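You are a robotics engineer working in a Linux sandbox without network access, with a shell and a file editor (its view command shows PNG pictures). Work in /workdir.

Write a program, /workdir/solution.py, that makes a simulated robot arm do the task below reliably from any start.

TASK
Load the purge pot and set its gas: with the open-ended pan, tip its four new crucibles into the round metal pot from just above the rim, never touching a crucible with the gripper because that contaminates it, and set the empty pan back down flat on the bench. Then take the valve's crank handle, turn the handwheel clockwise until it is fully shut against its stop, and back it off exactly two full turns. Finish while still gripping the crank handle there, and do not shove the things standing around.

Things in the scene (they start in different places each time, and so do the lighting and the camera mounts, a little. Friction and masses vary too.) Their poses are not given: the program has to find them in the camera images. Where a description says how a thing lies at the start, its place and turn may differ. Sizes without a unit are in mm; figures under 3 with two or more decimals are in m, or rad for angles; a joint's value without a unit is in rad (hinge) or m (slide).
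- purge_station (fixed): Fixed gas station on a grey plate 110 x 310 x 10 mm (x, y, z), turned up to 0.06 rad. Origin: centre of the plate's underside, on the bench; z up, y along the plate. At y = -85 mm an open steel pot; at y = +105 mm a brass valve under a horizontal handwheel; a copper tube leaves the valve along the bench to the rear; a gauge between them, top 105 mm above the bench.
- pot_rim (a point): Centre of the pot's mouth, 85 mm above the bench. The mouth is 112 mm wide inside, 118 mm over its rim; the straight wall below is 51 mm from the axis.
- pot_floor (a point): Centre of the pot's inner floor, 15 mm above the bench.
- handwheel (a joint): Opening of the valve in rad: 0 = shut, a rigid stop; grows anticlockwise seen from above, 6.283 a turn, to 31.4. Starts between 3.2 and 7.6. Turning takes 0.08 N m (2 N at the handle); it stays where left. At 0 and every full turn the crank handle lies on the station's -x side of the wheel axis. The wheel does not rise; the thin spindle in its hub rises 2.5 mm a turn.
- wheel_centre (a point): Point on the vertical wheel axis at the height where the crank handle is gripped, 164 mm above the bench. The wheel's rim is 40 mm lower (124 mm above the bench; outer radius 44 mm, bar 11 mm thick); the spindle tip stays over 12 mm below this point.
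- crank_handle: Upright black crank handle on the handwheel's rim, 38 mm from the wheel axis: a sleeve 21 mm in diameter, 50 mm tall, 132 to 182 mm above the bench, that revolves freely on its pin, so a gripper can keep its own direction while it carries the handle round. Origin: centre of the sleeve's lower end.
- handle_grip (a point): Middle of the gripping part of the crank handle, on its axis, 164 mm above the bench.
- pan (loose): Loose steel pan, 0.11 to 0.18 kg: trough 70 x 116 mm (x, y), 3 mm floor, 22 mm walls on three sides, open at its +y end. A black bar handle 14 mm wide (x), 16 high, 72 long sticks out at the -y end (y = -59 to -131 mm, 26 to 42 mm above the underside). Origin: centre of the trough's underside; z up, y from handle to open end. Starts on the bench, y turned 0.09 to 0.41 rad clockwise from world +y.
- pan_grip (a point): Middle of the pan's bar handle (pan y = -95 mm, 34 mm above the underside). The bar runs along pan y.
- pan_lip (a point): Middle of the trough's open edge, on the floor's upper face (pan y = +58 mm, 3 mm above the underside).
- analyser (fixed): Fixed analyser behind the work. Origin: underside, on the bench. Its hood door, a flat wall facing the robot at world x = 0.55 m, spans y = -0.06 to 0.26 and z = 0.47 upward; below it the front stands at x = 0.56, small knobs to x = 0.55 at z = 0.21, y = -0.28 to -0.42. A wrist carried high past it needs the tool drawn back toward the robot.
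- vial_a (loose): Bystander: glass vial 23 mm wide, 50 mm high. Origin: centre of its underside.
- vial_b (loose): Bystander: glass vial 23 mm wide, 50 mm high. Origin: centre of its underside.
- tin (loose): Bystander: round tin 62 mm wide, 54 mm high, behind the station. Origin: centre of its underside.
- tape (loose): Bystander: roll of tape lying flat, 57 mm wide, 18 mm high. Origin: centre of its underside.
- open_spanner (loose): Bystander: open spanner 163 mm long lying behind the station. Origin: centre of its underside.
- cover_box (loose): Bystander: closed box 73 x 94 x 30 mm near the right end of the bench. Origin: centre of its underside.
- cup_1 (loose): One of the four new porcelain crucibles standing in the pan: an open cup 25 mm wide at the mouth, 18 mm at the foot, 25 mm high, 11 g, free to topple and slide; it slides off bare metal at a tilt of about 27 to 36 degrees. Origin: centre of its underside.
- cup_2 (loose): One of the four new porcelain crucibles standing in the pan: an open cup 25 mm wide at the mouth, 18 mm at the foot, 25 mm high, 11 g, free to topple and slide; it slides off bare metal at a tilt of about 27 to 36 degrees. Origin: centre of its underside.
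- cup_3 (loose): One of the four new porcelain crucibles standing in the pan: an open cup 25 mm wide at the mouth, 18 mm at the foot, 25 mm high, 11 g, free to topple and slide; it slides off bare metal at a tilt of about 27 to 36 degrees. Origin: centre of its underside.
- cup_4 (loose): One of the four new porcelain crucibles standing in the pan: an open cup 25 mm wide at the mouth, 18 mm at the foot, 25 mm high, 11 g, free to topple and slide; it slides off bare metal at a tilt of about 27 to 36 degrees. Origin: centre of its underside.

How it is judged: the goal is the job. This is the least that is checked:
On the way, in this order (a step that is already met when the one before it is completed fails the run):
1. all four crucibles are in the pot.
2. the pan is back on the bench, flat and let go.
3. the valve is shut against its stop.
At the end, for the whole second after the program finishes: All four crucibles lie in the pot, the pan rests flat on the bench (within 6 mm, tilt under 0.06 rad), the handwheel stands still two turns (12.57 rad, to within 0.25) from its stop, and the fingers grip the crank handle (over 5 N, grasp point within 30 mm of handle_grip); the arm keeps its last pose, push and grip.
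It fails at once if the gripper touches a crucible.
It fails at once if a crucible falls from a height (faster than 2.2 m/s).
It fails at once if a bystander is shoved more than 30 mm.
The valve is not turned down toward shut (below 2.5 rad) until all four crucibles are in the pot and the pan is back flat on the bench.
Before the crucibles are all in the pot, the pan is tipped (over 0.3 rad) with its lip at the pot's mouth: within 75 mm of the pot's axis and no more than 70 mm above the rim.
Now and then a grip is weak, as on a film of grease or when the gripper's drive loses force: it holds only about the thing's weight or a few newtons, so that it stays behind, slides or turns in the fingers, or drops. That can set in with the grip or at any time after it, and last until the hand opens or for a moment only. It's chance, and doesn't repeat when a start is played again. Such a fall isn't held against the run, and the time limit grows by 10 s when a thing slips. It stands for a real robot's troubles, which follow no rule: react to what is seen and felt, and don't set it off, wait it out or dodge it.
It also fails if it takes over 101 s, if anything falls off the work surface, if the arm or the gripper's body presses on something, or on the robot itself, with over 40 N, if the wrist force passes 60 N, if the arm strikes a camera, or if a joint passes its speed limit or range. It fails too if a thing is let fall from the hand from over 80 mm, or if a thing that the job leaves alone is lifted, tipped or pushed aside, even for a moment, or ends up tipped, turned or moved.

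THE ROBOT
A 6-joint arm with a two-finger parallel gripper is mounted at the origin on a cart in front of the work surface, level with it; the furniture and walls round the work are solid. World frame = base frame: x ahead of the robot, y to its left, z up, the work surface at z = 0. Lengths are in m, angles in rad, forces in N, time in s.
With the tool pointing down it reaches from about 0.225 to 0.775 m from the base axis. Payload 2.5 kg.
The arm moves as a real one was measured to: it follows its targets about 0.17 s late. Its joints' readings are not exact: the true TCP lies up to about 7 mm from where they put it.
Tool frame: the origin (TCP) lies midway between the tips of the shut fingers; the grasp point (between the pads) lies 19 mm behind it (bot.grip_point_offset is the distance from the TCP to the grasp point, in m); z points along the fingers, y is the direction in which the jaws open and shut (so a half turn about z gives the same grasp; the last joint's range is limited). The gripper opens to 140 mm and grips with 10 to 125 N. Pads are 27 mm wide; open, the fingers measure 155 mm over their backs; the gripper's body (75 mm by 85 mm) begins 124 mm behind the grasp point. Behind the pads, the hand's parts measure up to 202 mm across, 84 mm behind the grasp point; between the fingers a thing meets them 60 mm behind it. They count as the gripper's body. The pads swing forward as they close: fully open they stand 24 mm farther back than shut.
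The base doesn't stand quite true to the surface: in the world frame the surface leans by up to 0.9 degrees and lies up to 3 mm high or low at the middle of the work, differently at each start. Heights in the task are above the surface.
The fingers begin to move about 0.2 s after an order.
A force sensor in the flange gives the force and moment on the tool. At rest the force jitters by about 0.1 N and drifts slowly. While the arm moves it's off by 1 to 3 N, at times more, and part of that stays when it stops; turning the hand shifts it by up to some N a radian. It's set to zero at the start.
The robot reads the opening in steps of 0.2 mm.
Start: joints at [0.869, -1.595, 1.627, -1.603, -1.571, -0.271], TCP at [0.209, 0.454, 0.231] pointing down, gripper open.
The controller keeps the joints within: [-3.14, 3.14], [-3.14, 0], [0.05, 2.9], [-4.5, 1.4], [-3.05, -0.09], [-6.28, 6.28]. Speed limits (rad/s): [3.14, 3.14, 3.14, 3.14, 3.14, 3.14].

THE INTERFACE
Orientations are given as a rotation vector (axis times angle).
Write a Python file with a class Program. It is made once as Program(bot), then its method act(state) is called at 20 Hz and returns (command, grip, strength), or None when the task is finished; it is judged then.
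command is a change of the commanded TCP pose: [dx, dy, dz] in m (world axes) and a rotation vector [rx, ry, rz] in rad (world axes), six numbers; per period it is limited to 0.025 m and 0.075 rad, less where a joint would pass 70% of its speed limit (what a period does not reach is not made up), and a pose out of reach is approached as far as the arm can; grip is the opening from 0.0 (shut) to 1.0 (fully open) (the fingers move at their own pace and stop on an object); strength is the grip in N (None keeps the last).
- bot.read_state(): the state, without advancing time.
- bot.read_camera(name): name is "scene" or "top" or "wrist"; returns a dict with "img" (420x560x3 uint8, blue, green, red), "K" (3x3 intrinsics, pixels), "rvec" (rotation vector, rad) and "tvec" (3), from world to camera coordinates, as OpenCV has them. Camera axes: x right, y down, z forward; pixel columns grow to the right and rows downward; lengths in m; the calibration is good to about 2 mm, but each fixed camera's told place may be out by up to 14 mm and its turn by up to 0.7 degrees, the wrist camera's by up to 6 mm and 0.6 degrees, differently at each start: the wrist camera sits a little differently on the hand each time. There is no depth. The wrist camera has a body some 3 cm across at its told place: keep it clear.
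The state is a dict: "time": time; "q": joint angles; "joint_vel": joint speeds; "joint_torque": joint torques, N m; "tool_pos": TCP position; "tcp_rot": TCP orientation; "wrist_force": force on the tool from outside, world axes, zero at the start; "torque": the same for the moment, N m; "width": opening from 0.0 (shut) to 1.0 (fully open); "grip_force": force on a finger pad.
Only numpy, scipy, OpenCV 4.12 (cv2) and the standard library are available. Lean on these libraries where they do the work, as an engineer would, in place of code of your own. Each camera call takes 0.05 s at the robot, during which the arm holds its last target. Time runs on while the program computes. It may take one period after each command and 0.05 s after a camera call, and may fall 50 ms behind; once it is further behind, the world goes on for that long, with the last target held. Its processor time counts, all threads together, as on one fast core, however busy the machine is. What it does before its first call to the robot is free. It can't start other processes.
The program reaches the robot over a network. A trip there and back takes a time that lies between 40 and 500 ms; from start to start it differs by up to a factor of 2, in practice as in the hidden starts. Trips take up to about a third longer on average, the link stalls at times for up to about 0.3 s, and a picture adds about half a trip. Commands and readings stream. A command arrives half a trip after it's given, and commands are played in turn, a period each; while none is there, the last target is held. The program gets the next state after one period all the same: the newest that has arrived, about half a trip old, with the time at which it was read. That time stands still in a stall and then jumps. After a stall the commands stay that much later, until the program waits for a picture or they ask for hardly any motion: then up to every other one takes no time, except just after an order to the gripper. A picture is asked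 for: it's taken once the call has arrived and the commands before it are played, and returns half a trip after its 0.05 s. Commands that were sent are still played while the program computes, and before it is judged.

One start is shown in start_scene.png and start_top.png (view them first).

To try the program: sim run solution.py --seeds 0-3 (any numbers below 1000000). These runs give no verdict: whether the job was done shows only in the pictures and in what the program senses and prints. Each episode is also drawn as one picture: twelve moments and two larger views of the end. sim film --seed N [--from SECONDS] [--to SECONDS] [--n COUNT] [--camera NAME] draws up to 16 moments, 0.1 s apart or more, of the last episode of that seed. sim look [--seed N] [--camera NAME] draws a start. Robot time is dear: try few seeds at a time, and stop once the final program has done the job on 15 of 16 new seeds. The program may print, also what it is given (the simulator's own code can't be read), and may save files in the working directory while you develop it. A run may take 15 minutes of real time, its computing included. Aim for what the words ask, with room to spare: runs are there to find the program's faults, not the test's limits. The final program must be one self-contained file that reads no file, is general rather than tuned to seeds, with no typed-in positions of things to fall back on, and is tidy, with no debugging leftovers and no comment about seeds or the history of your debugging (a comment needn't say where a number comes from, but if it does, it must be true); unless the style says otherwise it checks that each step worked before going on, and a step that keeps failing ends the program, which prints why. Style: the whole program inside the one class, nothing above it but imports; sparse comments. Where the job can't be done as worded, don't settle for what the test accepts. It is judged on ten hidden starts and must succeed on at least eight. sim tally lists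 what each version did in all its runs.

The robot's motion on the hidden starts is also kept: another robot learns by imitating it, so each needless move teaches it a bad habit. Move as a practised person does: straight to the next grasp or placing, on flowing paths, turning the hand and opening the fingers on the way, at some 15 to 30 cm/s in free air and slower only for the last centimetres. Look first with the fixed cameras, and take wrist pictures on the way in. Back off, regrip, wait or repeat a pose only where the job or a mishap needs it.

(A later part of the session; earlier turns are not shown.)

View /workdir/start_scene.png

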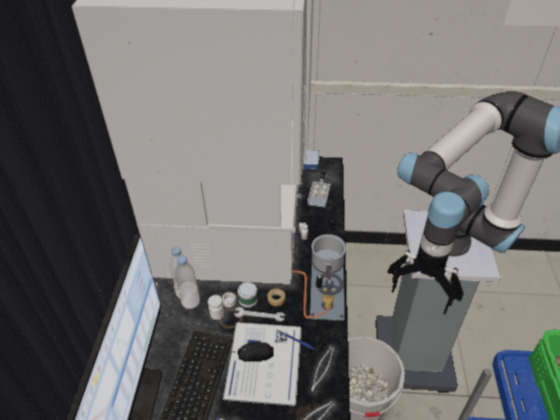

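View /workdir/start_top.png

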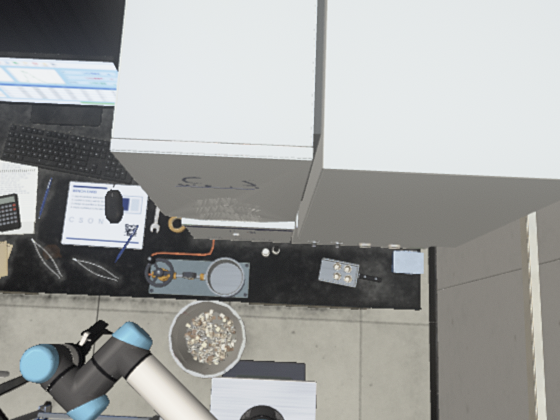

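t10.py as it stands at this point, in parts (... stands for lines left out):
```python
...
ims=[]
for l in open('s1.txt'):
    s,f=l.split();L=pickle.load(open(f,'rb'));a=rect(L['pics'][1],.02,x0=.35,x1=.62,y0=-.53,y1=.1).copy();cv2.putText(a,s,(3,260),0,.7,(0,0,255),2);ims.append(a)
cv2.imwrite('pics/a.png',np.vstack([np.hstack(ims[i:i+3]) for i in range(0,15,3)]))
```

```bash
cd /workdir; cp solution.py v2.py; cat > solution.py <<'E'
import cv2
import numpy as np
from scipy.interpolate import BSpline
from scipy.ndimage import gaussian_filter1d
from scipy.optimize import least_squares
from scipy.spatial.transform import Rotation


class Program:
    """Poses are (x, y, z, yaw, pitch, roll). The hand's is that of its grasp point, pointing down when
    level; the pan's is that of the place where its handle is gripped."""

    DT = 0.05
    TRIES = 5
    ARM_LAG = 0.09
    DOWN = Rotation.from_matrix([[0, 1, 0], [1, 0, 0], [0, 0, -1]])
    UP, PITCH, ROLL = np.eye(6)[[2, 4, 5]]
    # Finger joint, knuckle, camera and wrist as spheres, and how far toward the analyser and the wall they may go.
    BULK = np.array([[0.036, 0, 0.06, 0.005], [0.052, 0, 0.143, 0.016], [-0.022, 0.065, 0.203, 0.025], [0, 0, 0.37, 0.047]])
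    MAX_X, MIN_Y = 0.544, -0.72
    ANALYSER = 0.56

    BAR, SLEEVE = 0.0135, 0.021
    TROUGH = np.array([0, 0.09, -0.035])
    LIP = TROUGH + [0, 0.058, 0.003]
    RIVETS = TROUGH + [[0, -0.077, 0.0425], [0, -0.113, 0.0425]]
    CORNERS = TROUGH + [[0.037, 0.058, 0], [0.037, -0.06, 0], [-0.037, 0.058, 0], [-0.037, -0.06, 0]]
    RIM = 0.085
    POUR_YAW = -0.3
    CRANK, CRANK_HEIGHT = 0.038, 0.168
    CRANK_ANGLES = (-1.45, 0.5, 0)

    class Failure(Exception):
        pass

    def __init__(self, bot):
        self.bot = bot
        self.state = bot.read_state()
        self.tcp = np.array(self.state["tool_pos"])
        self.rot = Rotation.from_rotvec(self.state["tcp_rot"])
        yaw, roll, pitch = (self.rot * self.DOWN.inv()).as_euler("ZYX")
        self.pose = np.r_[self.grasp_point(), yaw, pitch, roll]
        self.gap, self.strength = 0.14, 40.0
        self.mount_shift, self.mount_turn = np.zeros(3), np.eye(3)
        self.steps = self.job()

    def act(self, state):
        self.state = state
        try:
            self.pose = np.array(next(self.steps))
        except StopIteration:
            return None
        except self.Failure as failure:
            print("Stopped:", failure)
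            return None
        rot = self.turn(self.pose[3:]) * self.DOWN
        tcp = self.pose[:3] + rot.apply([0, 0, self.bot.grip_point_offset])
        command = np.r_[tcp - self.tcp, (rot * self.rot.inv()).as_rotvec()]
        self.tcp, self.rot = tcp, rot
        return command, min(self.gap / 0.14, 1.0), self.strength

    def job(self):
        self.calibrate(self.look())
        yield from self.load_pot()
        yield from self.set_gas()

    # Geometry and motion

    @staticmethod
    def turn(angles):
        yaw, pitch, roll = np.r_[angles, 0, 0][:3]
        return Rotation.from_euler("ZYX", [yaw, roll, pitch])

    def place(self, pose, points):
        return np.asarray(points) @ self.turn(pose[3:]).as_matrix().T + pose[:3]

    def grasp_point(self):
        return self.state["tool_pos"] - Rotation.from_rotvec(self.state["tcp_rot"]).apply([0, 0, self.bot.grip_point_offset])

    def intrusion(self, pose):
        """How far the hand at a pose goes past its limits toward the analyser and the wall."""
        x, y, _ = self.place(pose, self.BULK[:, :3]).T
        return np.max(x + self.BULK[:, 3]) - self.MAX_X, self.MIN_Y - np.min(y - self.BULK[:, 3])

    def roll_clear(self, poses_at):
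        """Least roll toward the robot at which the hand's poses clear the analyser."""
        for roll in np.arange(0, -0.8, -0.02):
            if all(self.intrusion(pose)[0] <= 0 for pose in poses_at(roll)):
                return roll
        raise self.Failure("the hand has no room beside the analyser")

    def plan(self, points, speed=0.28, accel=0.6, land=0.0):
        """One pose a period along a spline with rounded corners; the last `land` metres are slow."""
        points = np.array([self.pose, *points])
        k = min(2, len(points) - 1)
        knots = np.r_[[0] * k, np.linspace(0, 1, len(points) - k + 1), [1] * k]
        path = BSpline(knots, points, k)(np.linspace(0, 1, 300))
        ds = np.linalg.norm(np.diff(path, axis=0) * [1, 1, 1, 0.2, 0.2, 0.2], axis=1) + 1e-9
        s = np.r_[0, np.cumsum(ds)]
        left = s[-1] - s
        v = np.minimum(speed, np.sqrt(2 * accel * np.minimum(s, left)))
        if land:
            v = np.minimum(v, np.sqrt(0.04 ** 2 + 2 * accel * np.maximum(left - land, 0)))
        t = np.r_[0, np.cumsum(2 * ds / (v[1:] + v[:-1]))]
        ticks = np.linspace(0, t[-1], int(t[-1] / self.DT) + 2)[1:]
        return np.column_stack([np.interp(ticks, t, column) for column in path.T])

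    def move(self, *points, **pace):
        yield from self.plan(points, **pace)

    def hold(self, seconds):
        for _ in range(round(seconds / self.DT)):
            yield self.pose

    def width(self):
        return 0.14 * self.state["width"]

    def empty_handed(self):
        return self.width() < 0.007

    def gripping(self, thickness):
        return abs(self.width() - thickness) < 0.005 and self.state["grip_force"] > 0.5 * self.strength

    def close(self, strength, thickness):
        self.gap, self.strength = 0.0, strength
        for _ in range(30):
            yield self.pose
            if self.gripping(thickness):
                return True
        return False

    def release(self, thickness):
        yield from self.hold(0.1)
        self.gap = thickness + 0.024
        for _ in range(40):
            yield self.pose
            if self.width() > thickness + 0.01:
                return
        raise self.Failure("the fingers do not open")

    # Vision

    def look(self, name="wrist"):
        shot = self.bot.read_camera(name)
        R = Rotation.from_rotvec(shot["rvec"]).as_matrix().T
        p = -R @ shot["tvec"]
        if name == "wrist":
            p, R = p + R @ self.mount_shift, R @ self.mount_turn
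        grey = cv2.cvtColor(shot["img"], cv2.COLOR_BGR2GRAY).astype(np.float32)
        return dict(img=shot["img"], grey=grey, K=shot["K"], R=R, p=p)

    @staticmethod
    def project(view, points):
        u = (points - view["p"]) @ view["R"] @ view["K"].T
        return u[..., :2] / u[..., 2:]

    @staticmethod
    def sample(image, uv):
        uv = uv.astype(np.float32)
        return cv2.remap(image, uv[..., 0], uv[..., 1], cv2.INTER_LINEAR, borderMode=cv2.BORDER_REPLICATE)

    @staticmethod
    def grid(half, step):
        return np.meshgrid(*(np.arange(-n, n + 1) * step for n in np.round(np.array(half) / step)), indexing="ij")

    def rectify(self, view, image, pose, centre, half, step):
        """The picture on grid(half, step) about a centre, both in the frame of the pose."""
        n = np.round(np.array(half) / step).astype(int)
        corner, row, column = self.place(pose, centre + step * (np.array([[0, 0, 0], [1, 0, 0], [0, 1, 0]]) - [*n, 0]))
        H = view["K"] @ view["R"].T @ np.c_[column - corner, row - corner, corner - view["p"]]
        return cv2.warpPerspective(image, H, (2 * n[1] + 1, 2 * n[0] + 1), flags=cv2.INTER_LINEAR | cv2.WARP_INVERSE_MAP,
                                   borderMode=cv2.BORDER_REPLICATE)

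    def search(self, view, image, template, centre, around, reach, yaws, step, spots=()):
        """Best score and level pose of a thing whose flat template lies at `centre`; small bright spots add to it."""
        x, y = self.grid(reach, step)
        half = (np.array(x.shape) + template.shape - 2) / 2 * step
        if len(spots):
            glints = cv2.morphologyEx(view["grey"], cv2.MORPH_TOPHAT, np.ones((5, 5)))
            glints = np.minimum(cv2.dilate(glints, np.ones((2, 2))) / 100, 0.6)
        best = -1, None
        for yaw in yaws:
            pose = np.r_[around, yaw, 0, 0]
            score = cv2.matchTemplate(self.rectify(view, image, pose, centre, half, step), template.astype(np.float32), cv2.TM_CCOEFF_NORMED)
            if len(spots):
                score += np.min([self.rectify(view, glints, pose, spot, reach, step) for spot in spots], axis=0)
            _, peak, _, (j, i) = cv2.minMaxLoc(score)
            if peak > best[0]:
                best = peak, np.r_[self.place(pose, [x[i, j], y[i, j], 0]), pose[3:]]
        return best

    def slab(self, half, step):
        x, y = self.grid(np.add(half, 0.012), step)
        return (abs(x) < half[0]) & (abs(y) < half[1])

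    # Edge samples (given in mm) are rows of point, tangent, outward direction, tube radius and sign of the outward step.

    @staticmethod
    def line(a, b, count, outward, step, tube=0.0):
        rest = np.r_[np.subtract(b, a) / np.linalg.norm(np.subtract(b, a)), outward, tube / 1000, step]
        return np.c_[np.linspace(a, b, count) / 1000, np.tile(rest, (count, 1))]

    @staticmethod
    def ring(centre, radius, count, side, step, tube=0.0):
        a = np.arange(count) * 2 * np.pi / count
        radial, tangent = np.c_[np.cos(a), np.sin(a), 0 * a], np.c_[-np.sin(a), np.cos(a), 0 * a]
        return np.c_[(centre + radius * radial) / 1000, tangent, side * radial, np.tile([tube / 1000, step], (count, 1))]

    def fit(self, view, edges, guess, spread, reaches=(8, 4, 2)):
        """Pose that lays the edge samples on the picture's edges, and the share of them that agree."""
        free = np.flatnonzero(spread)
        basis = np.diag(np.array(spread, float))[free]
        x, rows = np.zeros(len(free)), np.arange(len(edges))
        tube = view["K"][0, 0] * edges[:, 9:10]

        def outline(x):
            u = (self.place(guess + x @ basis, edges[:, :3]) - view["p"]) @ view["R"] @ view["K"].T
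            return (u[:, :2] + tube * normal) / u[:, 2:]

        def misfit(x):
            return np.r_[((outline(x) - found) * normal).sum(1)[seen], x]

        for reach in reaches:
            at, along, out = (self.project(view, self.place(guess + x @ basis, edges[:, :3] + 0.001 * d))
                              for d in (0, edges[:, 3:6], edges[:, 6:9]))
            normal = (along - at)[:, ::-1] * [-1, 1]
            normal *= (np.sign(((out - at) * normal).sum(1)) / np.linalg.norm(normal, axis=1))[:, None]
            at = outline(x)
            d = np.arange(-reach - 2, reach + 2.1, 0.5)
            slope = gaussian_filter1d(self.sample(view["grey"], at[:, None] + d[:, None] * normal[:, None]), 1.5, order=1)
            slope = np.where(edges[:, 10:] == 0, abs(slope), slope * edges[:, 10:])
            k = np.argmax((slope * np.exp(-0.5 * (d / reach) ** 2))[:, 3:-3], 1) + 3
            k += np.argmax([slope[rows, k + i] for i in (-1, 0, 1)], 0) - 1
            a, b, c = (slope[rows, k + i] for i in (-1, 0, 1))
            found = at + (d[k] + 0.25 * np.clip((a - c) / np.minimum(a - 2 * b + c, -1e-6), -2, 2))[:, None] * normal
            seen = (b > 2) & (at > 3).all(1) & (at < np.subtract(view["grey"].shape[::-1], 4)).all(1)
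            x = least_squares(misfit, x, max_nfev=8, f_scale=0.6, loss="soft_l1" if reach > 4 else "cauchy").x
        self.dbg = found[seen], outline(x)  # DBG
        return guess + x @ basis, np.sum(abs(misfit(x)[:-len(x)]) < 1) / len(edges)

    def calibrate(self, view):
        """Correct the wrist camera's told mount by the outline of the open fingertips."""
        hand = self.turn(self.pose[3:]).as_matrix()
        p, R = hand.T @ (view["p"] - self.pose[:3]), hand.T @ view["R"]
        z = 24 - 1000 * self.bot.grip_point_offset
        edges = np.vstack([edge for k in (-1, 1) for edge in (
            self.line([70 * k, 9, z], [70 * k, -9, z], 12, [-k, 0, 0], 1),
            self.line([71.5 * k, 12, z], [75 * k, 12, z], 6, [0, 1, 0], 1),
            self.line([70 * k, -12.2, z + 4], [70 * k, -13, z + 22], 6, [0, -1, 0], 1))])
        edges[:, :3] -= p
        error, share = self.fit(dict(view, p=np.zeros(3), R=R), edges, np.zeros(6), [0.006] * 3 + [0.008] * 3, (14, 6, 3, 2))
        print("cal", error, share)  # DBG
        if share < 0.5:
            raise self.Failure("the fingertips were not found in the wrist picture")
        undo = self.turn(error[3:]).as_matrix().T
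        self.mount_shift, self.mount_turn = -R.T @ undo @ error[:3], R.T @ undo @ R
        self.mount = dict(p=p - undo @ error[:3], R=undo @ R)

    def survey(self, top):
        """Rough poses of the pan and the pot, anywhere on the strip of bench before the analyser."""
        image, step, reach = np.sqrt(top["grey"]), 0.003, (0.14, 0.6)
        b, plate = self.search(top, image, self.slab((0.056, 0.156), step), [0, 0, 0.01], [0.46, 0, 0], reach,
                               np.arange(-4, 5) * 0.025, step)
        a, pan = self.search(top, image, self.slab((0.036, 0.059), step), self.TROUGH + [0, 0, 0.012],
                             [0.46, plate[1] - 0.45, -self.TROUGH[2]], (0.3, 0.3), np.arange(-1.1, 0.8, 0.05), step, self.RIVETS)
        print("survey", a, b, pan, plate)  # DBG
        if a < 0.8 or b < 0.5:
            raise self.Failure("the pan or the station was not found in the top picture")
        return pan, np.r_[self.place(plate, [0, -0.085, 0]), plate[3:]]

    def clutter(self, top, pan):
        """Outline points of whatever is brighter than the bench around the pan."""
        half, step = (0.15, 0.25), 0.003
        patch = self.rectify(top, top["grey"], pan, [0, 0.07, 0], half, step)
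        x, y = self.grid(half, step)
        y = y + 0.07
        own = (abs(x) < 0.048) & (abs(y - 0.09) < 0.072) | (abs(x) < 0.014) & (abs(y) < 0.05)
        bright = (patch > 0.65 * np.percentile(patch[own], 85)).astype(np.uint8)
        rim = (bright > cv2.erode(bright, None)) & ~own
        return self.place(pan, np.c_[x[rim], y[rim], 0 * x[rim]])

    def pan_edges(self):
        edges = np.vstack([edge for k in (-1, 1) for edge in (
            self.line([34 * k, -54, 22], [34 * k, 54, 22], 20, [k, 0, 0], -1, 2.5),
            self.line([33.8 * k, 55, 22], [34.2 * k, 55, 22], 3, [0, 1, 0], -1, 2.5),
            self.line([3 * k, 58, 3], [27 * k, 58, 3], 6, [0, 1, 0], -1),
            self.line([12 * k, -58, 0], [30 * k, -58, 0], 6, [0, -1, 0], -1),
            self.ring([0, -95 + 18 * k, 42.5], 3.5, 8, 1, -1))])
        edges[:, :3] += self.TROUGH
        return edges

    def find_pan(self, view, guess, reach=0.05, swing=0.15):
        _, rough = self.search(view, np.sqrt(view["grey"]), self.slab((0.036, 0.059), 0.002), self.TROUGH + [0, 0, 0.012],
                               guess[:3], (reach, reach), guess[3] + np.arange(-swing, swing + 0.01, 0.05), 0.002)
        edges = self.pan_edges()
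        edges = edges[self.place(rough, edges[:, :3])[:, 0] < self.ANALYSER + 0.005]
        return self.fit(view, edges, rough, [0.02, 0.02, 0.008, 0.2, 0.01, 0], (10, 6, 3, 2))

    def find_held_pan(self, view):
        """Update the pan's pose in the hand; False if it is not seen there."""
        view, edges = dict(view, **self.mount), self.pan_edges()
        pose, share = self.fit(view, edges, self.held, [0.002, 0.003, 0.003, 0.01, 0.05, 0], (5, 3, 2))
        shift = np.linalg.norm(self.place(pose, self.LIP) - self.place(self.held, self.LIP))
        print("held", pose, share, shift)  # DBG
        if share > 0.5 and shift < 0.008:
            return True
        pose, share = max((self.fit(view, edges, -(self.lean + sag) * self.PITCH, [0.003, 0.015, 0.015, 0.02, 0.1, 0], (14, 8, 4, 2))
                           for sag in np.arange(0, 1.3, 0.1)), key=lambda fit: fit[1])
        print("held again", pose, share)  # DBG
        if share > 0.4:
            self.held = pose
        return share > 0.4

    def find_pot(self, view):
        edges = np.vstack([self.ring([0, 0, 82], 56, 60, side, -1, 3) for side in (-1, 1)])
        return self.fit(view, edges, self.pot, [0.02, 0.02, 0.008, 0, 0, 0], (18, 10, 4, 2))

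    def find_wheel(self, view):
        radius = np.hypot(*self.grid((0.048, 0.048), 0.001))
        outlines = sum(np.exp(-((radius - r) / 0.0015) ** 2) for r in (0.004, 0.033, 0.044))
        contrast = np.minimum(np.hypot(*np.gradient(cv2.GaussianBlur(np.sqrt(view["grey"]), (0, 0), 1))), 0.4)
        _, rough = self.search(view, contrast, outlines, [0, 0, 0.124], self.wheel[:3], (0.025, 0.025), [0], 0.001)
        edges = np.vstack([self.ring([0, 0, 124], 38.5, 60, side, 0, 5.5) for side in (-1, 1)])
        return self.fit(view, edges, rough, [0.01, 0.01, 0.005, 0, 0, 0], (4, 3, 2))

    def find_crank(self, view, wheel):
        """Bearing of the crank handle, known by the bright cap on its black sleeve; None if it is hidden."""
        caps = wheel[:3] + self.ring([0, 0, 183], 1000 * self.CRANK, 300, 1, 0)[:, :3]
        inner, outer = (self.sample(np.sqrt(view["grey"]), self.project(view, caps[:, None] + self.ring([0, 0, 0], r, 12, 1, 0)[:, :3]))
                        for r in (2, 7.5))
        best = caps[np.argmax(inner.mean(1) - outer.mean(1) - outer.std(1))]
        cap, share = self.fit(view, self.ring([0, 0, 0], 4.5, 16, 1, -1), np.r_[best, 0, 0, 0], [0.01, 0.01, 0, 0, 0, 0], (4, 2))
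        x, y = cap[:2] - wheel[:2]
        print("crank", share, np.hypot(x, y), np.max(inner.mean(1) - outer.mean(1) - outer.std(1)))  # DBG
        return np.arctan2(y, x) if share > 0.7 and abs(np.hypot(x, y) - self.CRANK) < 0.005 else None

    def porcelain(self, view, pose, centre, half):
        """Bright cream-coloured area, in crucibles, on a rectangle of steel."""
        patch = cv2.GaussianBlur(self.rectify(view, view["img"], pose, centre, half, 0.001).astype(np.float32) + 10, (0, 0), 1.5)
        blue, green, red = patch.reshape(-1, 3).T
        warmth = np.log((green + red) / blue)
        return np.sum((warmth > np.percentile(warmth, 15) + 0.045) & (red > 0.7 * np.median(red))) / 600

    def cups_in_pan(self, view, pan):
        return self.porcelain(view, pan, self.TROUGH + [0, 0.002, 0.003], (0.028, 0.052))

    def cups_in_pot(self, view):
        return self.porcelain(view, np.r_[self.pot[:3], self.POUR_YAW], np.array([0, 0.01, 0.027]), (0.038, 0.026))

    # The pan

    def at_pan(self, pan, above=0.0):
        return pan + above * self.UP + self.lean * self.PITCH

    def watch_pan(self, back, above):
        """A pose to see the pan from, kept well away from the analyser and the wall."""
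        pose = np.r_[self.place(self.pan, [0, -back, above]), min(self.pan[3], 0), self.lean, 0]
        x, y = self.intrusion(pose)
        return pose + [-max(x + 0.02, 0), max(y, 0), 0, 0, 0, 0]

    def over_pot(self, ahead, above, pitch, roll=0.0):
        """Hand pose that puts the pan's lip ahead of the pot's axis and above its rim."""
        lip = self.place(np.r_[self.pot[:3], self.POUR_YAW], [0, ahead, self.RIM + above])
        angles = self.POUR_YAW, pitch - self.held[4], roll
        return np.r_[lip - self.turn(angles).apply(self.place(self.held, self.LIP)), angles]

    def sag(self):
        return max(-self.held[4] - self.lean, 0)

    def carry(self, *points, **pace):
        """Move with the pan, but stop and return False as soon as the grip gives way."""
        firm = self.gripping(self.BAR)
        for pose in self.plan(points, **pace):
            yield pose
            if self.empty_handed() or firm and not self.gripping(self.BAR):
                yield from self.hold(0.2)
                return False
        return True

    def see_pan(self, **doubt):
        """Locate the pan on the bench and return about how many crucibles it shows."""
        for _ in range(2):
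            view = self.look()
            pan, share = self.find_pan(view, self.pan, **doubt)
            print("pan", pan, share, self.cups_in_pan(view, pan), self.state["time"])  # DBG
            if share > 0.55 and abs(pan[4]) < 0.04:
                self.pan = np.r_[pan[:4], 0, 0]
                return self.cups_in_pan(view, pan)
            yield from self.hold(0.3)
        raise self.Failure("the pan is not seen lying flat on the bench")

    def free_spot(self, gripped):
        """Nearest place for the pan with room for the upright hand and, if gripped, for lifting; spares the clutter."""
        near = self.obstacles[self.obstacles[:, 0] < self.ANALYSER]

        def room(pan):
            local = self.turn(pan[3:]).inv().apply(near - pan[:3]) - self.TROUGH
            return np.min(np.hypot(*np.maximum(abs(local[:, :2]) - [0.037, 0.06], 0).T), initial=0.02)

        def needed(pan):
            trough = self.place(pan, self.CORNERS)[:, 0].max() - self.ANALYSER + 0.008 if gripped else 0
            return max(trough, self.intrusion(self.at_pan(pan))[0] + (0 if gripped else 0.006), 0)

        if needed(self.pan) == 0:
            return self.pan
        options = []
        for swing in np.arange(-0.6, 0.61 if gripped else 0.01, 0.1):
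            for back in (0, 0.025, 0.05) if gripped else (0,):
                yaw = self.pan[3] + swing
                pan = np.r_[self.place(self.pan, [0, 0.09 - back, 0]) - self.turn([yaw]).apply([0, 0.09, 0]), yaw, 0, 0]
                pan[:3] -= needed(pan) / np.cos(yaw) * self.turn([yaw]).apply([1, 0, 0])
                travel = np.linalg.norm(self.place(pan, [[0, 0, 0], self.LIP]) - self.place(self.pan, [[0, 0, 0], self.LIP]), axis=1)
                if yaw > -1 and self.intrusion(self.at_pan(pan))[1] <= 0:
                    options.append((travel.sum() - 10 * min(room(pan), room((pan + self.pan) / 2)), pan))
        best = min(options, key=lambda option: option[0])[1]
        print("spot", gripped, best, best - self.pan, room(best), room(self.pan))  # DBG
        return best

    def draw_out(self):
        """Fork the handle with the hand rolled away from the analyser and swing it out, righting the hand."""
        def fork(pan, roll, back=0.0):
            pose = self.at_pan(pan) + roll * self.ROLL
            return np.r_[self.place(pose, [0, 0, back + 0.012 * abs(roll)]), pose[3:]]

        roll = self.roll_clear(lambda roll: [fork(self.pan, roll)])
        spot = self.free_spot(False)
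        print("roll", roll)  # DBG
        if self.pose[2] > self.pan[2] + 0.02:
            yield from self.move(fork(self.pan, roll, 0.05), fork(self.pan, roll, 0.025), fork(self.pan, roll), speed=0.2, land=0.006)
        for pose in self.plan([fork(spot, 0)], speed=0.1, accel=0.3):
            # The fingers close to just over the bar's slanted width, and lag the order as the arm does.
            self.gap = 0.017 * np.cos(pose[5]) - 0.016 * np.sin(pose[5])
            yield pose
        self.pan = spot
        yield from self.hold(0.15)
        yield from self.see_pan()

    def take_pan(self):
        for _ in range(self.TRIES):
            if self.intrusion(self.at_pan(self.pan))[0] > 0.002:
                yield from self.draw_out()
            grasp, spot = self.at_pan(self.pan), self.free_spot(True)
            yield from self.move(grasp + 0.6 * (self.pose[2] - grasp[2]) * self.UP, grasp, speed=0.18, land=0.006)
            self.held = seated = -self.lean * self.PITCH
            if (yield from self.close(100, self.BAR)):
                slide = [self.at_pan(self.pan, 0.003), self.at_pan(spot, 0.003), self.at_pan(spot, 0.008)] if spot is not self.pan else []
                lifted = yield from self.carry(*slide, self.at_pan(spot, 0.028), speed=0.15)
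                self.pan = np.r_[self.pose[:2], spot[2], self.pose[3], 0, 0]
                if self.find_held_pan(self.look()) and lifted and self.gripping(self.BAR) and self.held is seated:
                    return
                print("The pan slipped as it was lifted; gripping it again.")
                if not self.empty_handed():
                    yield from self.move(*self.landing(), speed=0.08, land=0.006)
            yield from self.release(self.BAR)
            yield from self.see_pan()
        raise self.Failure("the pan keeps slipping out of the fingers")

    def pour(self):
        """Carry the pan to the pot and tip it; gives up early if the pan has slipped too far."""
        def arrival():
            return self.over_pot(-0.045, 0.025, 0, self.roll_clear(lambda roll: [self.over_pot(-0.045, 0.025, 0, roll)]))

        def tipping(roll):
            return [self.over_pot(-0.024, 0.013, p, roll * p / tilt) for p in np.linspace(pitch, tilt, 6)[1:]]

        path = [self.at_pan(self.pan, 0.048), self.at_pan(self.pan, 0.098)]
        for _ in range(self.TRIES):
            arrived = yield from self.carry(*path, arrival())
            view = self.look()
            if not self.find_held_pan(view) or self.sag() > 0.45:
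                return
            if arrived:
                break
            if not self.gripping(self.BAR):
                return
            path = [np.r_[self.pose[:2], self.pan[2] + 0.11, self.pose[3], -self.held[4], 0]] * 2
        else:
            return
        pot, share = self.find_pot(view)
        print("pot", pot, pot - self.pot, share, self.cups_in_pan(dict(view, **self.mount), self.held), self.state["time"])  # DBG
        if share < 0.35:
            raise self.Failure("the pot's rim was not found")
        self.pot, pitch = pot, 0
        for tilt in (-0.8, -0.95, -1.05):
            yield from self.move(*tipping(self.roll_clear(tipping)), speed=0.13)
            yield from self.hold(0.3)
            view, pitch = self.look(), tilt
            self.poured = self.cups_in_pot(view) > 0.3
            if not self.find_held_pan(view):
                return
            left = self.cups_in_pan(dict(view, **self.mount), self.held)
            print("left", left, self.cups_in_pot(view), self.pose, self.state["time"])  # DBG
            if left < 0.3:
                return

    def landing(self):
        """Hand poses that lay the pan at its place; sag that the wrist cannot undo pivots out about the lip."""
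        undone = min(self.sag(), 0.3) if self.gripping(self.BAR) else 0
        angles = self.pan[3], self.lean + undone, 0
        pivot = self.place(self.pan, self.LIP) - self.turn(angles).apply(self.held[:3])
        return [np.r_[pivot - self.turn([self.pan[3], -a]).apply(self.LIP), angles]
                for a in [*np.arange(self.sag() - undone, 0, -0.2), 0]]

    def return_pan(self):
        """Set the pan down and let go; returns about how many crucibles it still holds."""
        for _ in range(self.TRIES):
            if self.empty_handed():
                break
            arc, path = self.landing(), []
            if np.linalg.norm((arc[0] - self.pose)[:2]) > 0.015:
                low = self.pot[2] + self.RIM - self.place(self.pose, self.place(self.held, self.LIP))[2]
                path = [self.pose + (low + 0.02) * self.UP] * 2 if low > 0 else []
                path += [arc[0] + 0.11 * self.UP, arc[0] + 0.03 * self.UP]
            if (yield from self.carry(*path, *arc, land=0.006 + 0.03 * (len(arc) - 1))):
                yield from self.release(self.BAR)
                return (yield from self.see_pan())
            print("The pan slipped on its way back.")
            self.find_held_pan(self.look())
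        print("The pan fell; looking for it.")
        self.pan = np.r_[self.pose[:2], self.pan[2], self.pose[3], 0, 0]
        self.gap = self.BAR + 0.024
        yield from self.move(self.watch_pan(0.08, 0.17))
        return (yield from self.see_pan(reach=0.13, swing=0.8))

    def load_pot(self):
        top = self.look("top")
        rough, self.pot = self.survey(top)
        self.lean = np.clip(np.arcsin(np.clip((rough[1] - self.MIN_Y - 0.075) / 0.37, 0, 1)), 0.4, 0.6)
        self.pan, self.gap, self.poured = rough, self.BAR + 0.024, False
        yield from self.move(self.watch_pan(0.06, 0.075))
        yield from self.see_pan()
        # The wrist picture reveals the fixed camera's offset.
        offset = self.place(self.pan, self.TROUGH) - self.place(rough, self.TROUGH)
        self.pot[:3] += offset
        self.obstacles = self.clutter(top, rough) + offset
        for _ in range(self.TRIES):
            yield from self.take_pan()
            yield from self.pour()
            cups = yield from self.return_pan()
            if self.poured and cups < 0.4:
                return
            if not self.poured and cups < 3:
                raise self.Failure("crucibles fell from the pan and may not be picked up")
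        raise self.Failure("crucibles stay in the pan")

    # The valve

    def on_crank(self, opening):
        bearing = self.shut + opening
        return np.r_[self.wheel[:3] + [self.CRANK * np.cos(bearing) - 0.004, self.CRANK * np.sin(bearing), self.CRANK_HEIGHT],
                     self.CRANK_ANGLES]

    def watch_wheel(self):
        return np.r_[self.wheel[:3] + [-0.095, -0.01, 0.235], self.CRANK_ANGLES]

    def note_bearing(self, bearing):
        """Unwrap a bearing of the handle to the opening nearest the last known one."""
        self.opening += (bearing - self.shut - self.opening + np.pi) % (2 * np.pi) - np.pi

    def see_wheel(self):
        for _ in range(2):
            view = self.look()
            wheel, share = self.find_wheel(view)
            print("wheel", wheel, wheel - self.wheel, share, self.state["time"])  # DBG
            bearing = self.find_crank(view, wheel)
            if share > 0.45 and bearing is not None:
                self.wheel = wheel
                return bearing
            yield from self.hold(0.3)
        raise self.Failure("the handwheel or its crank handle was not found")

    def take_crank(self):
        grasp = self.on_crank(self.opening)
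        via = [np.r_[self.place(grasp, [0, 0, 0.04]), grasp[3:]]] if self.pose[2] > grasp[2] + 0.02 else []
        yield from self.move(*via, grasp, speed=0.18, land=0.006)
        self.unloaded = np.array(self.state["wrist_force"])
        return (yield from self.close(20, self.SLEEVE))

    def crank(self, goal):
        """Wind to an opening, or down to the stop if there is no goal; False if the grip gives way."""
        a, rate = self.opening, 0.0
        for _ in range(300):
            axis = (self.on_crank(0) + self.on_crank(np.pi))[:3] / 2
            self.note_bearing(np.arctan2(*(self.grasp_point() - axis)[1::-1]))
            force = self.state["wrist_force"] - self.unloaded
            if not self.gripping(self.SLEEVE) or np.linalg.norm(force) > 35:
                return False
            spoke = self.turn([self.shut + self.opening])
            radial, tangential, _ = spoke.inv().apply(force)
            if goal is None:
                if self.opening < 0.3 and tangential > 8:
                    return True
                if self.opening < -0.5:
                    raise self.Failure("the valve's stop was not felt")
                left = min(0.03, self.opening - 0.07) - a
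            else:
                if abs(self.opening - goal) < 0.02:
                    return True
                left = goal - a
            wanted = np.sign(left) * min(3.3, np.sqrt(12 * abs(left)), abs(left) / (2 * self.DT))
            rate = np.clip(wanted, rate - 0.45, rate + 0.45)
            a += rate * self.DT
            # The circle's centre gives way to radial force, and the target leads the lagging arm.
            self.wheel[:3] += spoke.apply([2e-4 * self.DT * np.clip(radial, -15, 15), 0, 0])
            pose = self.on_crank(a)
            yield pose + self.ARM_LAG * rate * (self.on_crank(a + 0.01) - pose) / 0.01
        raise self.Failure("the handwheel does not turn")

    def refind_crank(self):
        """Let go after a slip and find the handle again, backing off only if it has left the fingers."""
        yield from self.hold(0.2)
        if not self.empty_handed():
            yield from self.release(self.SLEEVE)
            bearing = self.find_crank(self.look(), self.wheel)
            if bearing is not None and np.linalg.norm(self.on_crank(bearing - self.shut) - self.pose) < 0.018:
                return bearing
        yield from self.move(self.pose + 0.045 * self.UP)
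        self.gap = self.SLEEVE + 0.024
        yield from self.move(self.watch_wheel())
        return (yield from self.see_wheel())

    def set_gas(self):
        self.wheel = np.r_[self.place(self.pot, [0, 0.19, 0]), 0, 0, 0]
        self.gap = self.SLEEVE + 0.024
        yield from self.move(self.pose + 0.05 * self.UP, np.r_[self.pose[:2] + [-0.04, 0.03], 0.22, self.pose[3:]], self.watch_wheel())
        bearing = yield from self.see_wheel()
        self.shut = np.arctan2(*(self.wheel - self.pot)[1::-1]) + np.pi / 2
        self.opening, goal = (3.2 + 7.6) / 2, None
        for _ in range(self.TRIES):
            self.note_bearing(bearing)
            print("valve", self.opening, self.shut)  # DBG
            if (yield from self.take_crank()):
                if goal is None and (yield from self.crank(None)):
                    goal = self.opening + 4 * np.pi
                    print("stop", self.opening, self.state["time"])  # DBG
                if goal is not None and (yield from self.crank(goal)):
                    yield from self.hold(0.2)
                    if self.gripping(self.SLEEVE):
                        print("end", self.opening - 4 * np.pi, self.wheel, self.state["time"])  # DBG
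                        return
            print("The crank handle slipped; gripping it again.")
            bearing = yield from self.refind_crank()
        raise self.Failure("the crank handle keeps slipping out of the fingers")
E
cat > t12.py <<'E'
from off import *
from rect import rect
ims=[]
fs=[l.split() for l in open('s1.txt')]+[('13','d/i1_20394658.pkl'),('14','d/i1_20394621.pkl'),('1','d/p3_20014947.pkl')]
for s,f in fs:
    print(s);L,p,V=load(f);t=time.process_time();top=V(1);pan,pot=p.survey(top);t=time.process_time()-t
    xs=np.arange(.53,.62,.001);g=np.stack(np.broadcast_arrays(xs[:,None],np.arange(-.4,.1,.005)[None],0.005),-1)
    dx=.576-xs[np.argmax(np.gradient(np.median(p.sample(top['grey'],p.project(top,g)),1)))]
    p.obstacles=p.clutter(top,pan)+[dx,0,0];pan[0]+=dx;p.pan=pan;p.lean=.6
    a=rect(L['pics'][1],.02,x0=.35-dx,x1=.62-dx,y0=-.53,y1=.1).copy();cv2.putText(a,s,(3,260),0,.7,(0,0,255),2)
    px=lambda P:np.c_[(.1-P[:,1])*1000,(.62-P[:,0])*1000].astype(np.int32)
    def dr(q,c): cv2.polylines(a,[px(p.place(q,p.CORNERS[[0,1,3,2]]))],True,c);cv2.polylines(a,[px(p.place(q,[[0,-.04,0],[0,.03,0]]))],True,c)
    for o in px(p.obstacles): cv2.circle(a,tuple(map(int,o)),1,(0,0,255))
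    dr(pan,(255,0,0));t1=time.process_time()
    if p.intrusion(p.at_pan(pan))[0]>.002:
        print('roll',p.roll_clear(lambda r:[p.at_pan(pan)+r*p.ROLL]));p.pan=p.free_spot(False);dr(p.pan,(0,255,255))
    dr(p.free_spot(True),(0,255,0));print('t',t,time.process_time()-t1,'pot x',pot[0]+dx,pot[1])
    ims.append(a)
cv2.imwrite('pics/a.png',np.vstack([np.hstack(ims[i:i+3]) for i in range(0,18,3)]))
E
python3 t12.py | grep -v cal
```

View /workdir/pics/a.png

```text
19:
survey 1.4122498035430908 0.8185608386993408 [ 0.5479 -0.2779  0.035  -0.05    0.      0.    ] [ 0.4738  0.2156  0.     -0.05    0.      0.    ]
roll -0.64
spot False [ 0.5008 -0.2675  0.035  -0.35    0.      0.    ] [-0.0401  0.0104  0.     -0.3     0.      0.    ] 0.02 0.02
spot True [ 0.4887 -0.2675  0.035  -0.15    0.      0.    ] [-0.0122  0.      0.      0.2     0.      0.    ] 0.02 0.02
t 0.08279331000000001 0.013871509999999976 pot x 0.46254352195564363 0.13068634660392858
20:
survey 1.4488067626953125 0.8196516036987305 [ 0.448  -0.4496  0.035   0.      0.      0.    ] [0.4736 0.1774 0.     0.025  0.     0.    ]
t 0.08193341999999992 0.00023314999999990427 pot x 0.48469461486880905 0.09242120462382945
24:
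survey 1.4544098377227783 0.7251351475715637 [ 0.5113 -0.2076  0.035  -0.15    0.      0.    ] [0.496 0.144 0.    0.    0.    0.   ]
roll -0.4
spot False [ 0.5008 -0.1987  0.035  -0.35    0.      0.    ] [-0.0294  0.0088  0.     -0.2     0.      0.    ] 0.02 0.02
spot True [ 0.4887 -0.1987  0.035  -0.15    0.      0.    ] [-0.0122  0.      0.      0.2     0.      0.    ] 0.02 0.02
t 0.08263094999999998 0.014365260000000157 pot x 0.5149999999999999 0.05900000000000001
25:
survey 1.4087276458740234 0.7395021319389343 [ 0.4799 -0.3282  0.035  -0.55    0.      0.    ] [0.493 0.141 0.    0.    0.    0.   ]
spot True [ 0.4887 -0.3333  0.035  -0.15    0.      0.    ] [-0.0142 -0.005   0.      0.4     0.      0.    ] 0.02 0.02
t 0.07854192000000015 0.010331960000000029 pot x 0.5159999999999999 0.05600000000000001
28:
survey 1.3372218608856201 0.7860759496688843 [ 0.5312 -0.2447  0.035  -0.35    0.      0.    ] [ 0.4706  0.2728  0.     -0.05    0.      0.    ]
roll -0.4
spot False [ 0.5199 -0.2362  0.035  -0.55    0.      0.    ] [-0.0173  0.0085  0.     -0.2     0.      0.    ] 0.02 0.02
spot True [ 0.4887 -0.2387  0.035  -0.15    0.      0.    ] [-0.0312 -0.0025  0.      0.4     0.      0.    ] 0.02 0.02
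t 0.07966936999999996 0.012142139999999912 pot x 0.4723998330417025 0.18791498646206578
29:
survey 1.320465326309204 0.8093111515045166 [ 0.5022 -0.285   0.035  -0.6     0.      0.    ] [0.445 0.183 0.    0.    0.    0.   ]
spot True [ 0.4863 -0.2862  0.035  -0.2     0.      0.    ] [-0.0299 -0.0012  0.      0.4     0.      0.    ] 0.02 0.02
t 0.08367329000000012 0.009658820000000068 pot x 0.4589999999999999 0.09799999999999999
40:
survey 1.2461252212524414 0.7801425457000732 [ 0.5061 -0.2997  0.035  -0.5     0.      0.    ] [ 0.4393  0.2473  0.     -0.05    0.      0.    ]
roll -0.24
spot False [ 0.5224 -0.2922  0.035  -0.6     0.      0.    ] [-0.0117  0.0075  0.     -0.1     0.      0.    ] 0.02 0.02
spot True [ 0.4863 -0.2921  0.035  -0.2     0.      0.    ] [-0.0361  0.0001  0.      0.4     0.      0.    ] 0.02 0.02
t 0.08122107 0.011764859999999988 pot x 0.4630878876595452 0.16244810450952196
44:
survey 1.4308128356933594 0.8202946186065674 [ 0.5433 -0.2374  0.035   0.05    0.      0.    ] [0.4708 0.2565 0.     0.075  0.     0.    ]
roll -0.66
spot False [ 0.4916 -0.2296  0.035  -0.25    0.      0.    ] [-0.0467  0.0078  0.     -0.3     0.      0.    ] 0.02 0.02
spot True [ 0.4887 -0.2296  0.035  -0.15    0.      0.    ] [-0.0029 -0.      0.      0.1     0.      0.    ] 0.02 0.02
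t 0.08393803000000011 0.013836610000000249 pot x 0.47217761430699995 0.17176999029725754
46:
survey 1.4642313718795776 0.8270414471626282 [ 0.5336 -0.2514  0.035   0.05    0.      0.    ] [0.4573 0.228  0.     0.025  0.     0.    ]
roll -0.6
spot False [ 0.4916 -0.2445  0.035  -0.25    0.      0.    ] [-0.043   0.0068  0.     -0.3     0.      0.    ] 0.02 0.02
spot True [ 0.4887 -0.2445  0.035  -0.15    0.      0.    ] [-0.0029 -0.      0.      0.1     0.      0.    ] 0.02 0.02
t 0.08454400000000017 0.012693989999999822 pot x 0.46042443493302315 0.14303030701516967
53:
survey 1.518507719039917 0.8002916574478149 [ 0.4804 -0.1674  0.035   0.4     0.      0.    ] [0.4829 0.2153 0.     0.075  0.     0.    ]
roll -0.34
spot False [ 0.4594 -0.1741  0.035   0.1     0.      0.    ] [-0.0261 -0.0067  0.     -0.3     0.      0.    ] 0.02 0.02
t 0.08388075000000006 0.0033642000000000394 pot x 0.494299361375465 0.13056242730199952
62:
survey 1.4072842597961426 0.8121325373649597 [ 0.5145 -0.2873  0.035  -0.05    0.      0.    ] [ 0.4443  0.2135  0.     -0.025   0.      0.    ]
roll -0.66
spot False [ 0.5008 -0.2764  0.035  -0.35    0.      0.    ] [-0.0417  0.0109  0.     -0.3     0.      0.    ] 0.02 0.02
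spot True [ 0.4887 -0.2764  0.035  -0.15    0.      0.    ] [-0.0122  0.      0.      0.2     0.      0.    ] 0.02 0.02
t 0.08617351000000006 0.013052899999999923 pot x 0.47020622883529334 0.12848494739749888
65:
survey 1.4874608516693115 0.8249704837799072 [ 0.5131 -0.1915  0.035  -0.1     0.      0.    ] [ 0.475   0.2397  0.     -0.025   0.      0.    ]
roll -0.26
spot False [ 0.4962 -0.1878  0.035  -0.3     0.      0.    ] [-0.018   0.0037  0.     -0.2     0.      0.    ] 0.02 0.02
spot True [ 0.4863 -0.1863  0.035  -0.2     0.      0.    ] [-0.0098  0.0015  0.      0.1     0.      0.    ] 0.02 0.02
t 0.08889469000000005 0.012965349999999987 pot x 0.47387178401326163 0.1547265884595015
66:
survey 1.49379301071167 0.8295648694038391 [ 0.4465 -0.447   0.035  -0.05    0.      0.    ] [0.4427 0.2126 0.     0.025  0.     0.    ]
t 0.09553860999999975 0.00023279000000009376 pot x 0.46280408312760835 0.1276600333323134
74:
survey 1.4795291423797607 0.8146796822547913 [ 0.4931 -0.2689  0.035   0.35    0.      0.    ] [0.4419 0.2456 0.     0.025  0.     0.    ]
roll -0.48
spot False [ 0.466 -0.275  0.035  0.05   0.     0.   ] [-0.0411 -0.0061  0.     -0.3     0.      0.    ] 0.02 0.02
t 0.09437651999999996 0.003369399999999967 pot x 0.4579791690624228 0.16064972136941158
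80:
survey 1.3400206565856934 0.7552635073661804 [ 0.5249 -0.3032  0.035  -0.3     0.      0.    ] [0.448  0.1197 0.     0.025  0.     0.    ]
roll -0.32
spot False [ 0.5143 -0.2962  0.035  -0.5     0.      0.    ] [-0.0166  0.007   0.     -0.2     0.      0.    ] 0.02 0.02
spot True [ 0.4863 -0.2947  0.035  -0.2     0.      0.    ] [-0.028   0.0016  0.      0.3     0.      0.    ] 0.02 0.02
t 0.08718742000000024 0.012355749999999777 pot x 0.4561279034965037 0.03476408650641717
13
survey 1.5033141374588013 0.8040158748626709 [ 0.5228 -0.213   0.035   0.3     0.      0.    ] [ 0.5017  0.227   0.     -0.025   0.      0.    ]
roll -0.44
spot False [ 0.47  -0.217  0.035  0.     0.     0.   ] [-0.0358 -0.004   0.     -0.3     0.      0.    ] 0.02 0.02
t 0.09232847 0.0034930099999996855 pot x 0.48256337820172907 0.14205540857449583
14
survey 1.2646512985229492 0.8090738654136658 [ 0.5185 -0.2742  0.035  -0.55    0.      0.    ] [0.4717 0.2469 0.     0.05   0.     0.    ]
spot True [ 0.4887 -0.2759  0.035  -0.15    0.      0.    ] [-0.0358 -0.0018  0.      0.4     0.      0.    ] 0.02 0.02
t 0.08358351900000027 0.00985803999999968 pot x 0.4819233599968999 0.16199829198608584
1
survey 1.5217912197113037 0.8286314010620117 [ 0.4651 -0.1488  0.035  -0.25    0.      0.    ] [0.4447 0.3056 0.     0.05   0.     0.    ]
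spot True [ 0.4795 -0.1479  0.035  -0.25    0.      0.    ] [-0.0035  0.0009  0.     -0.      0.      0.    ] 0.02 0.02
t 0.08387986000000014 0.01029694999999986 pot x 0.46695460359118 0.2207238075472876
```

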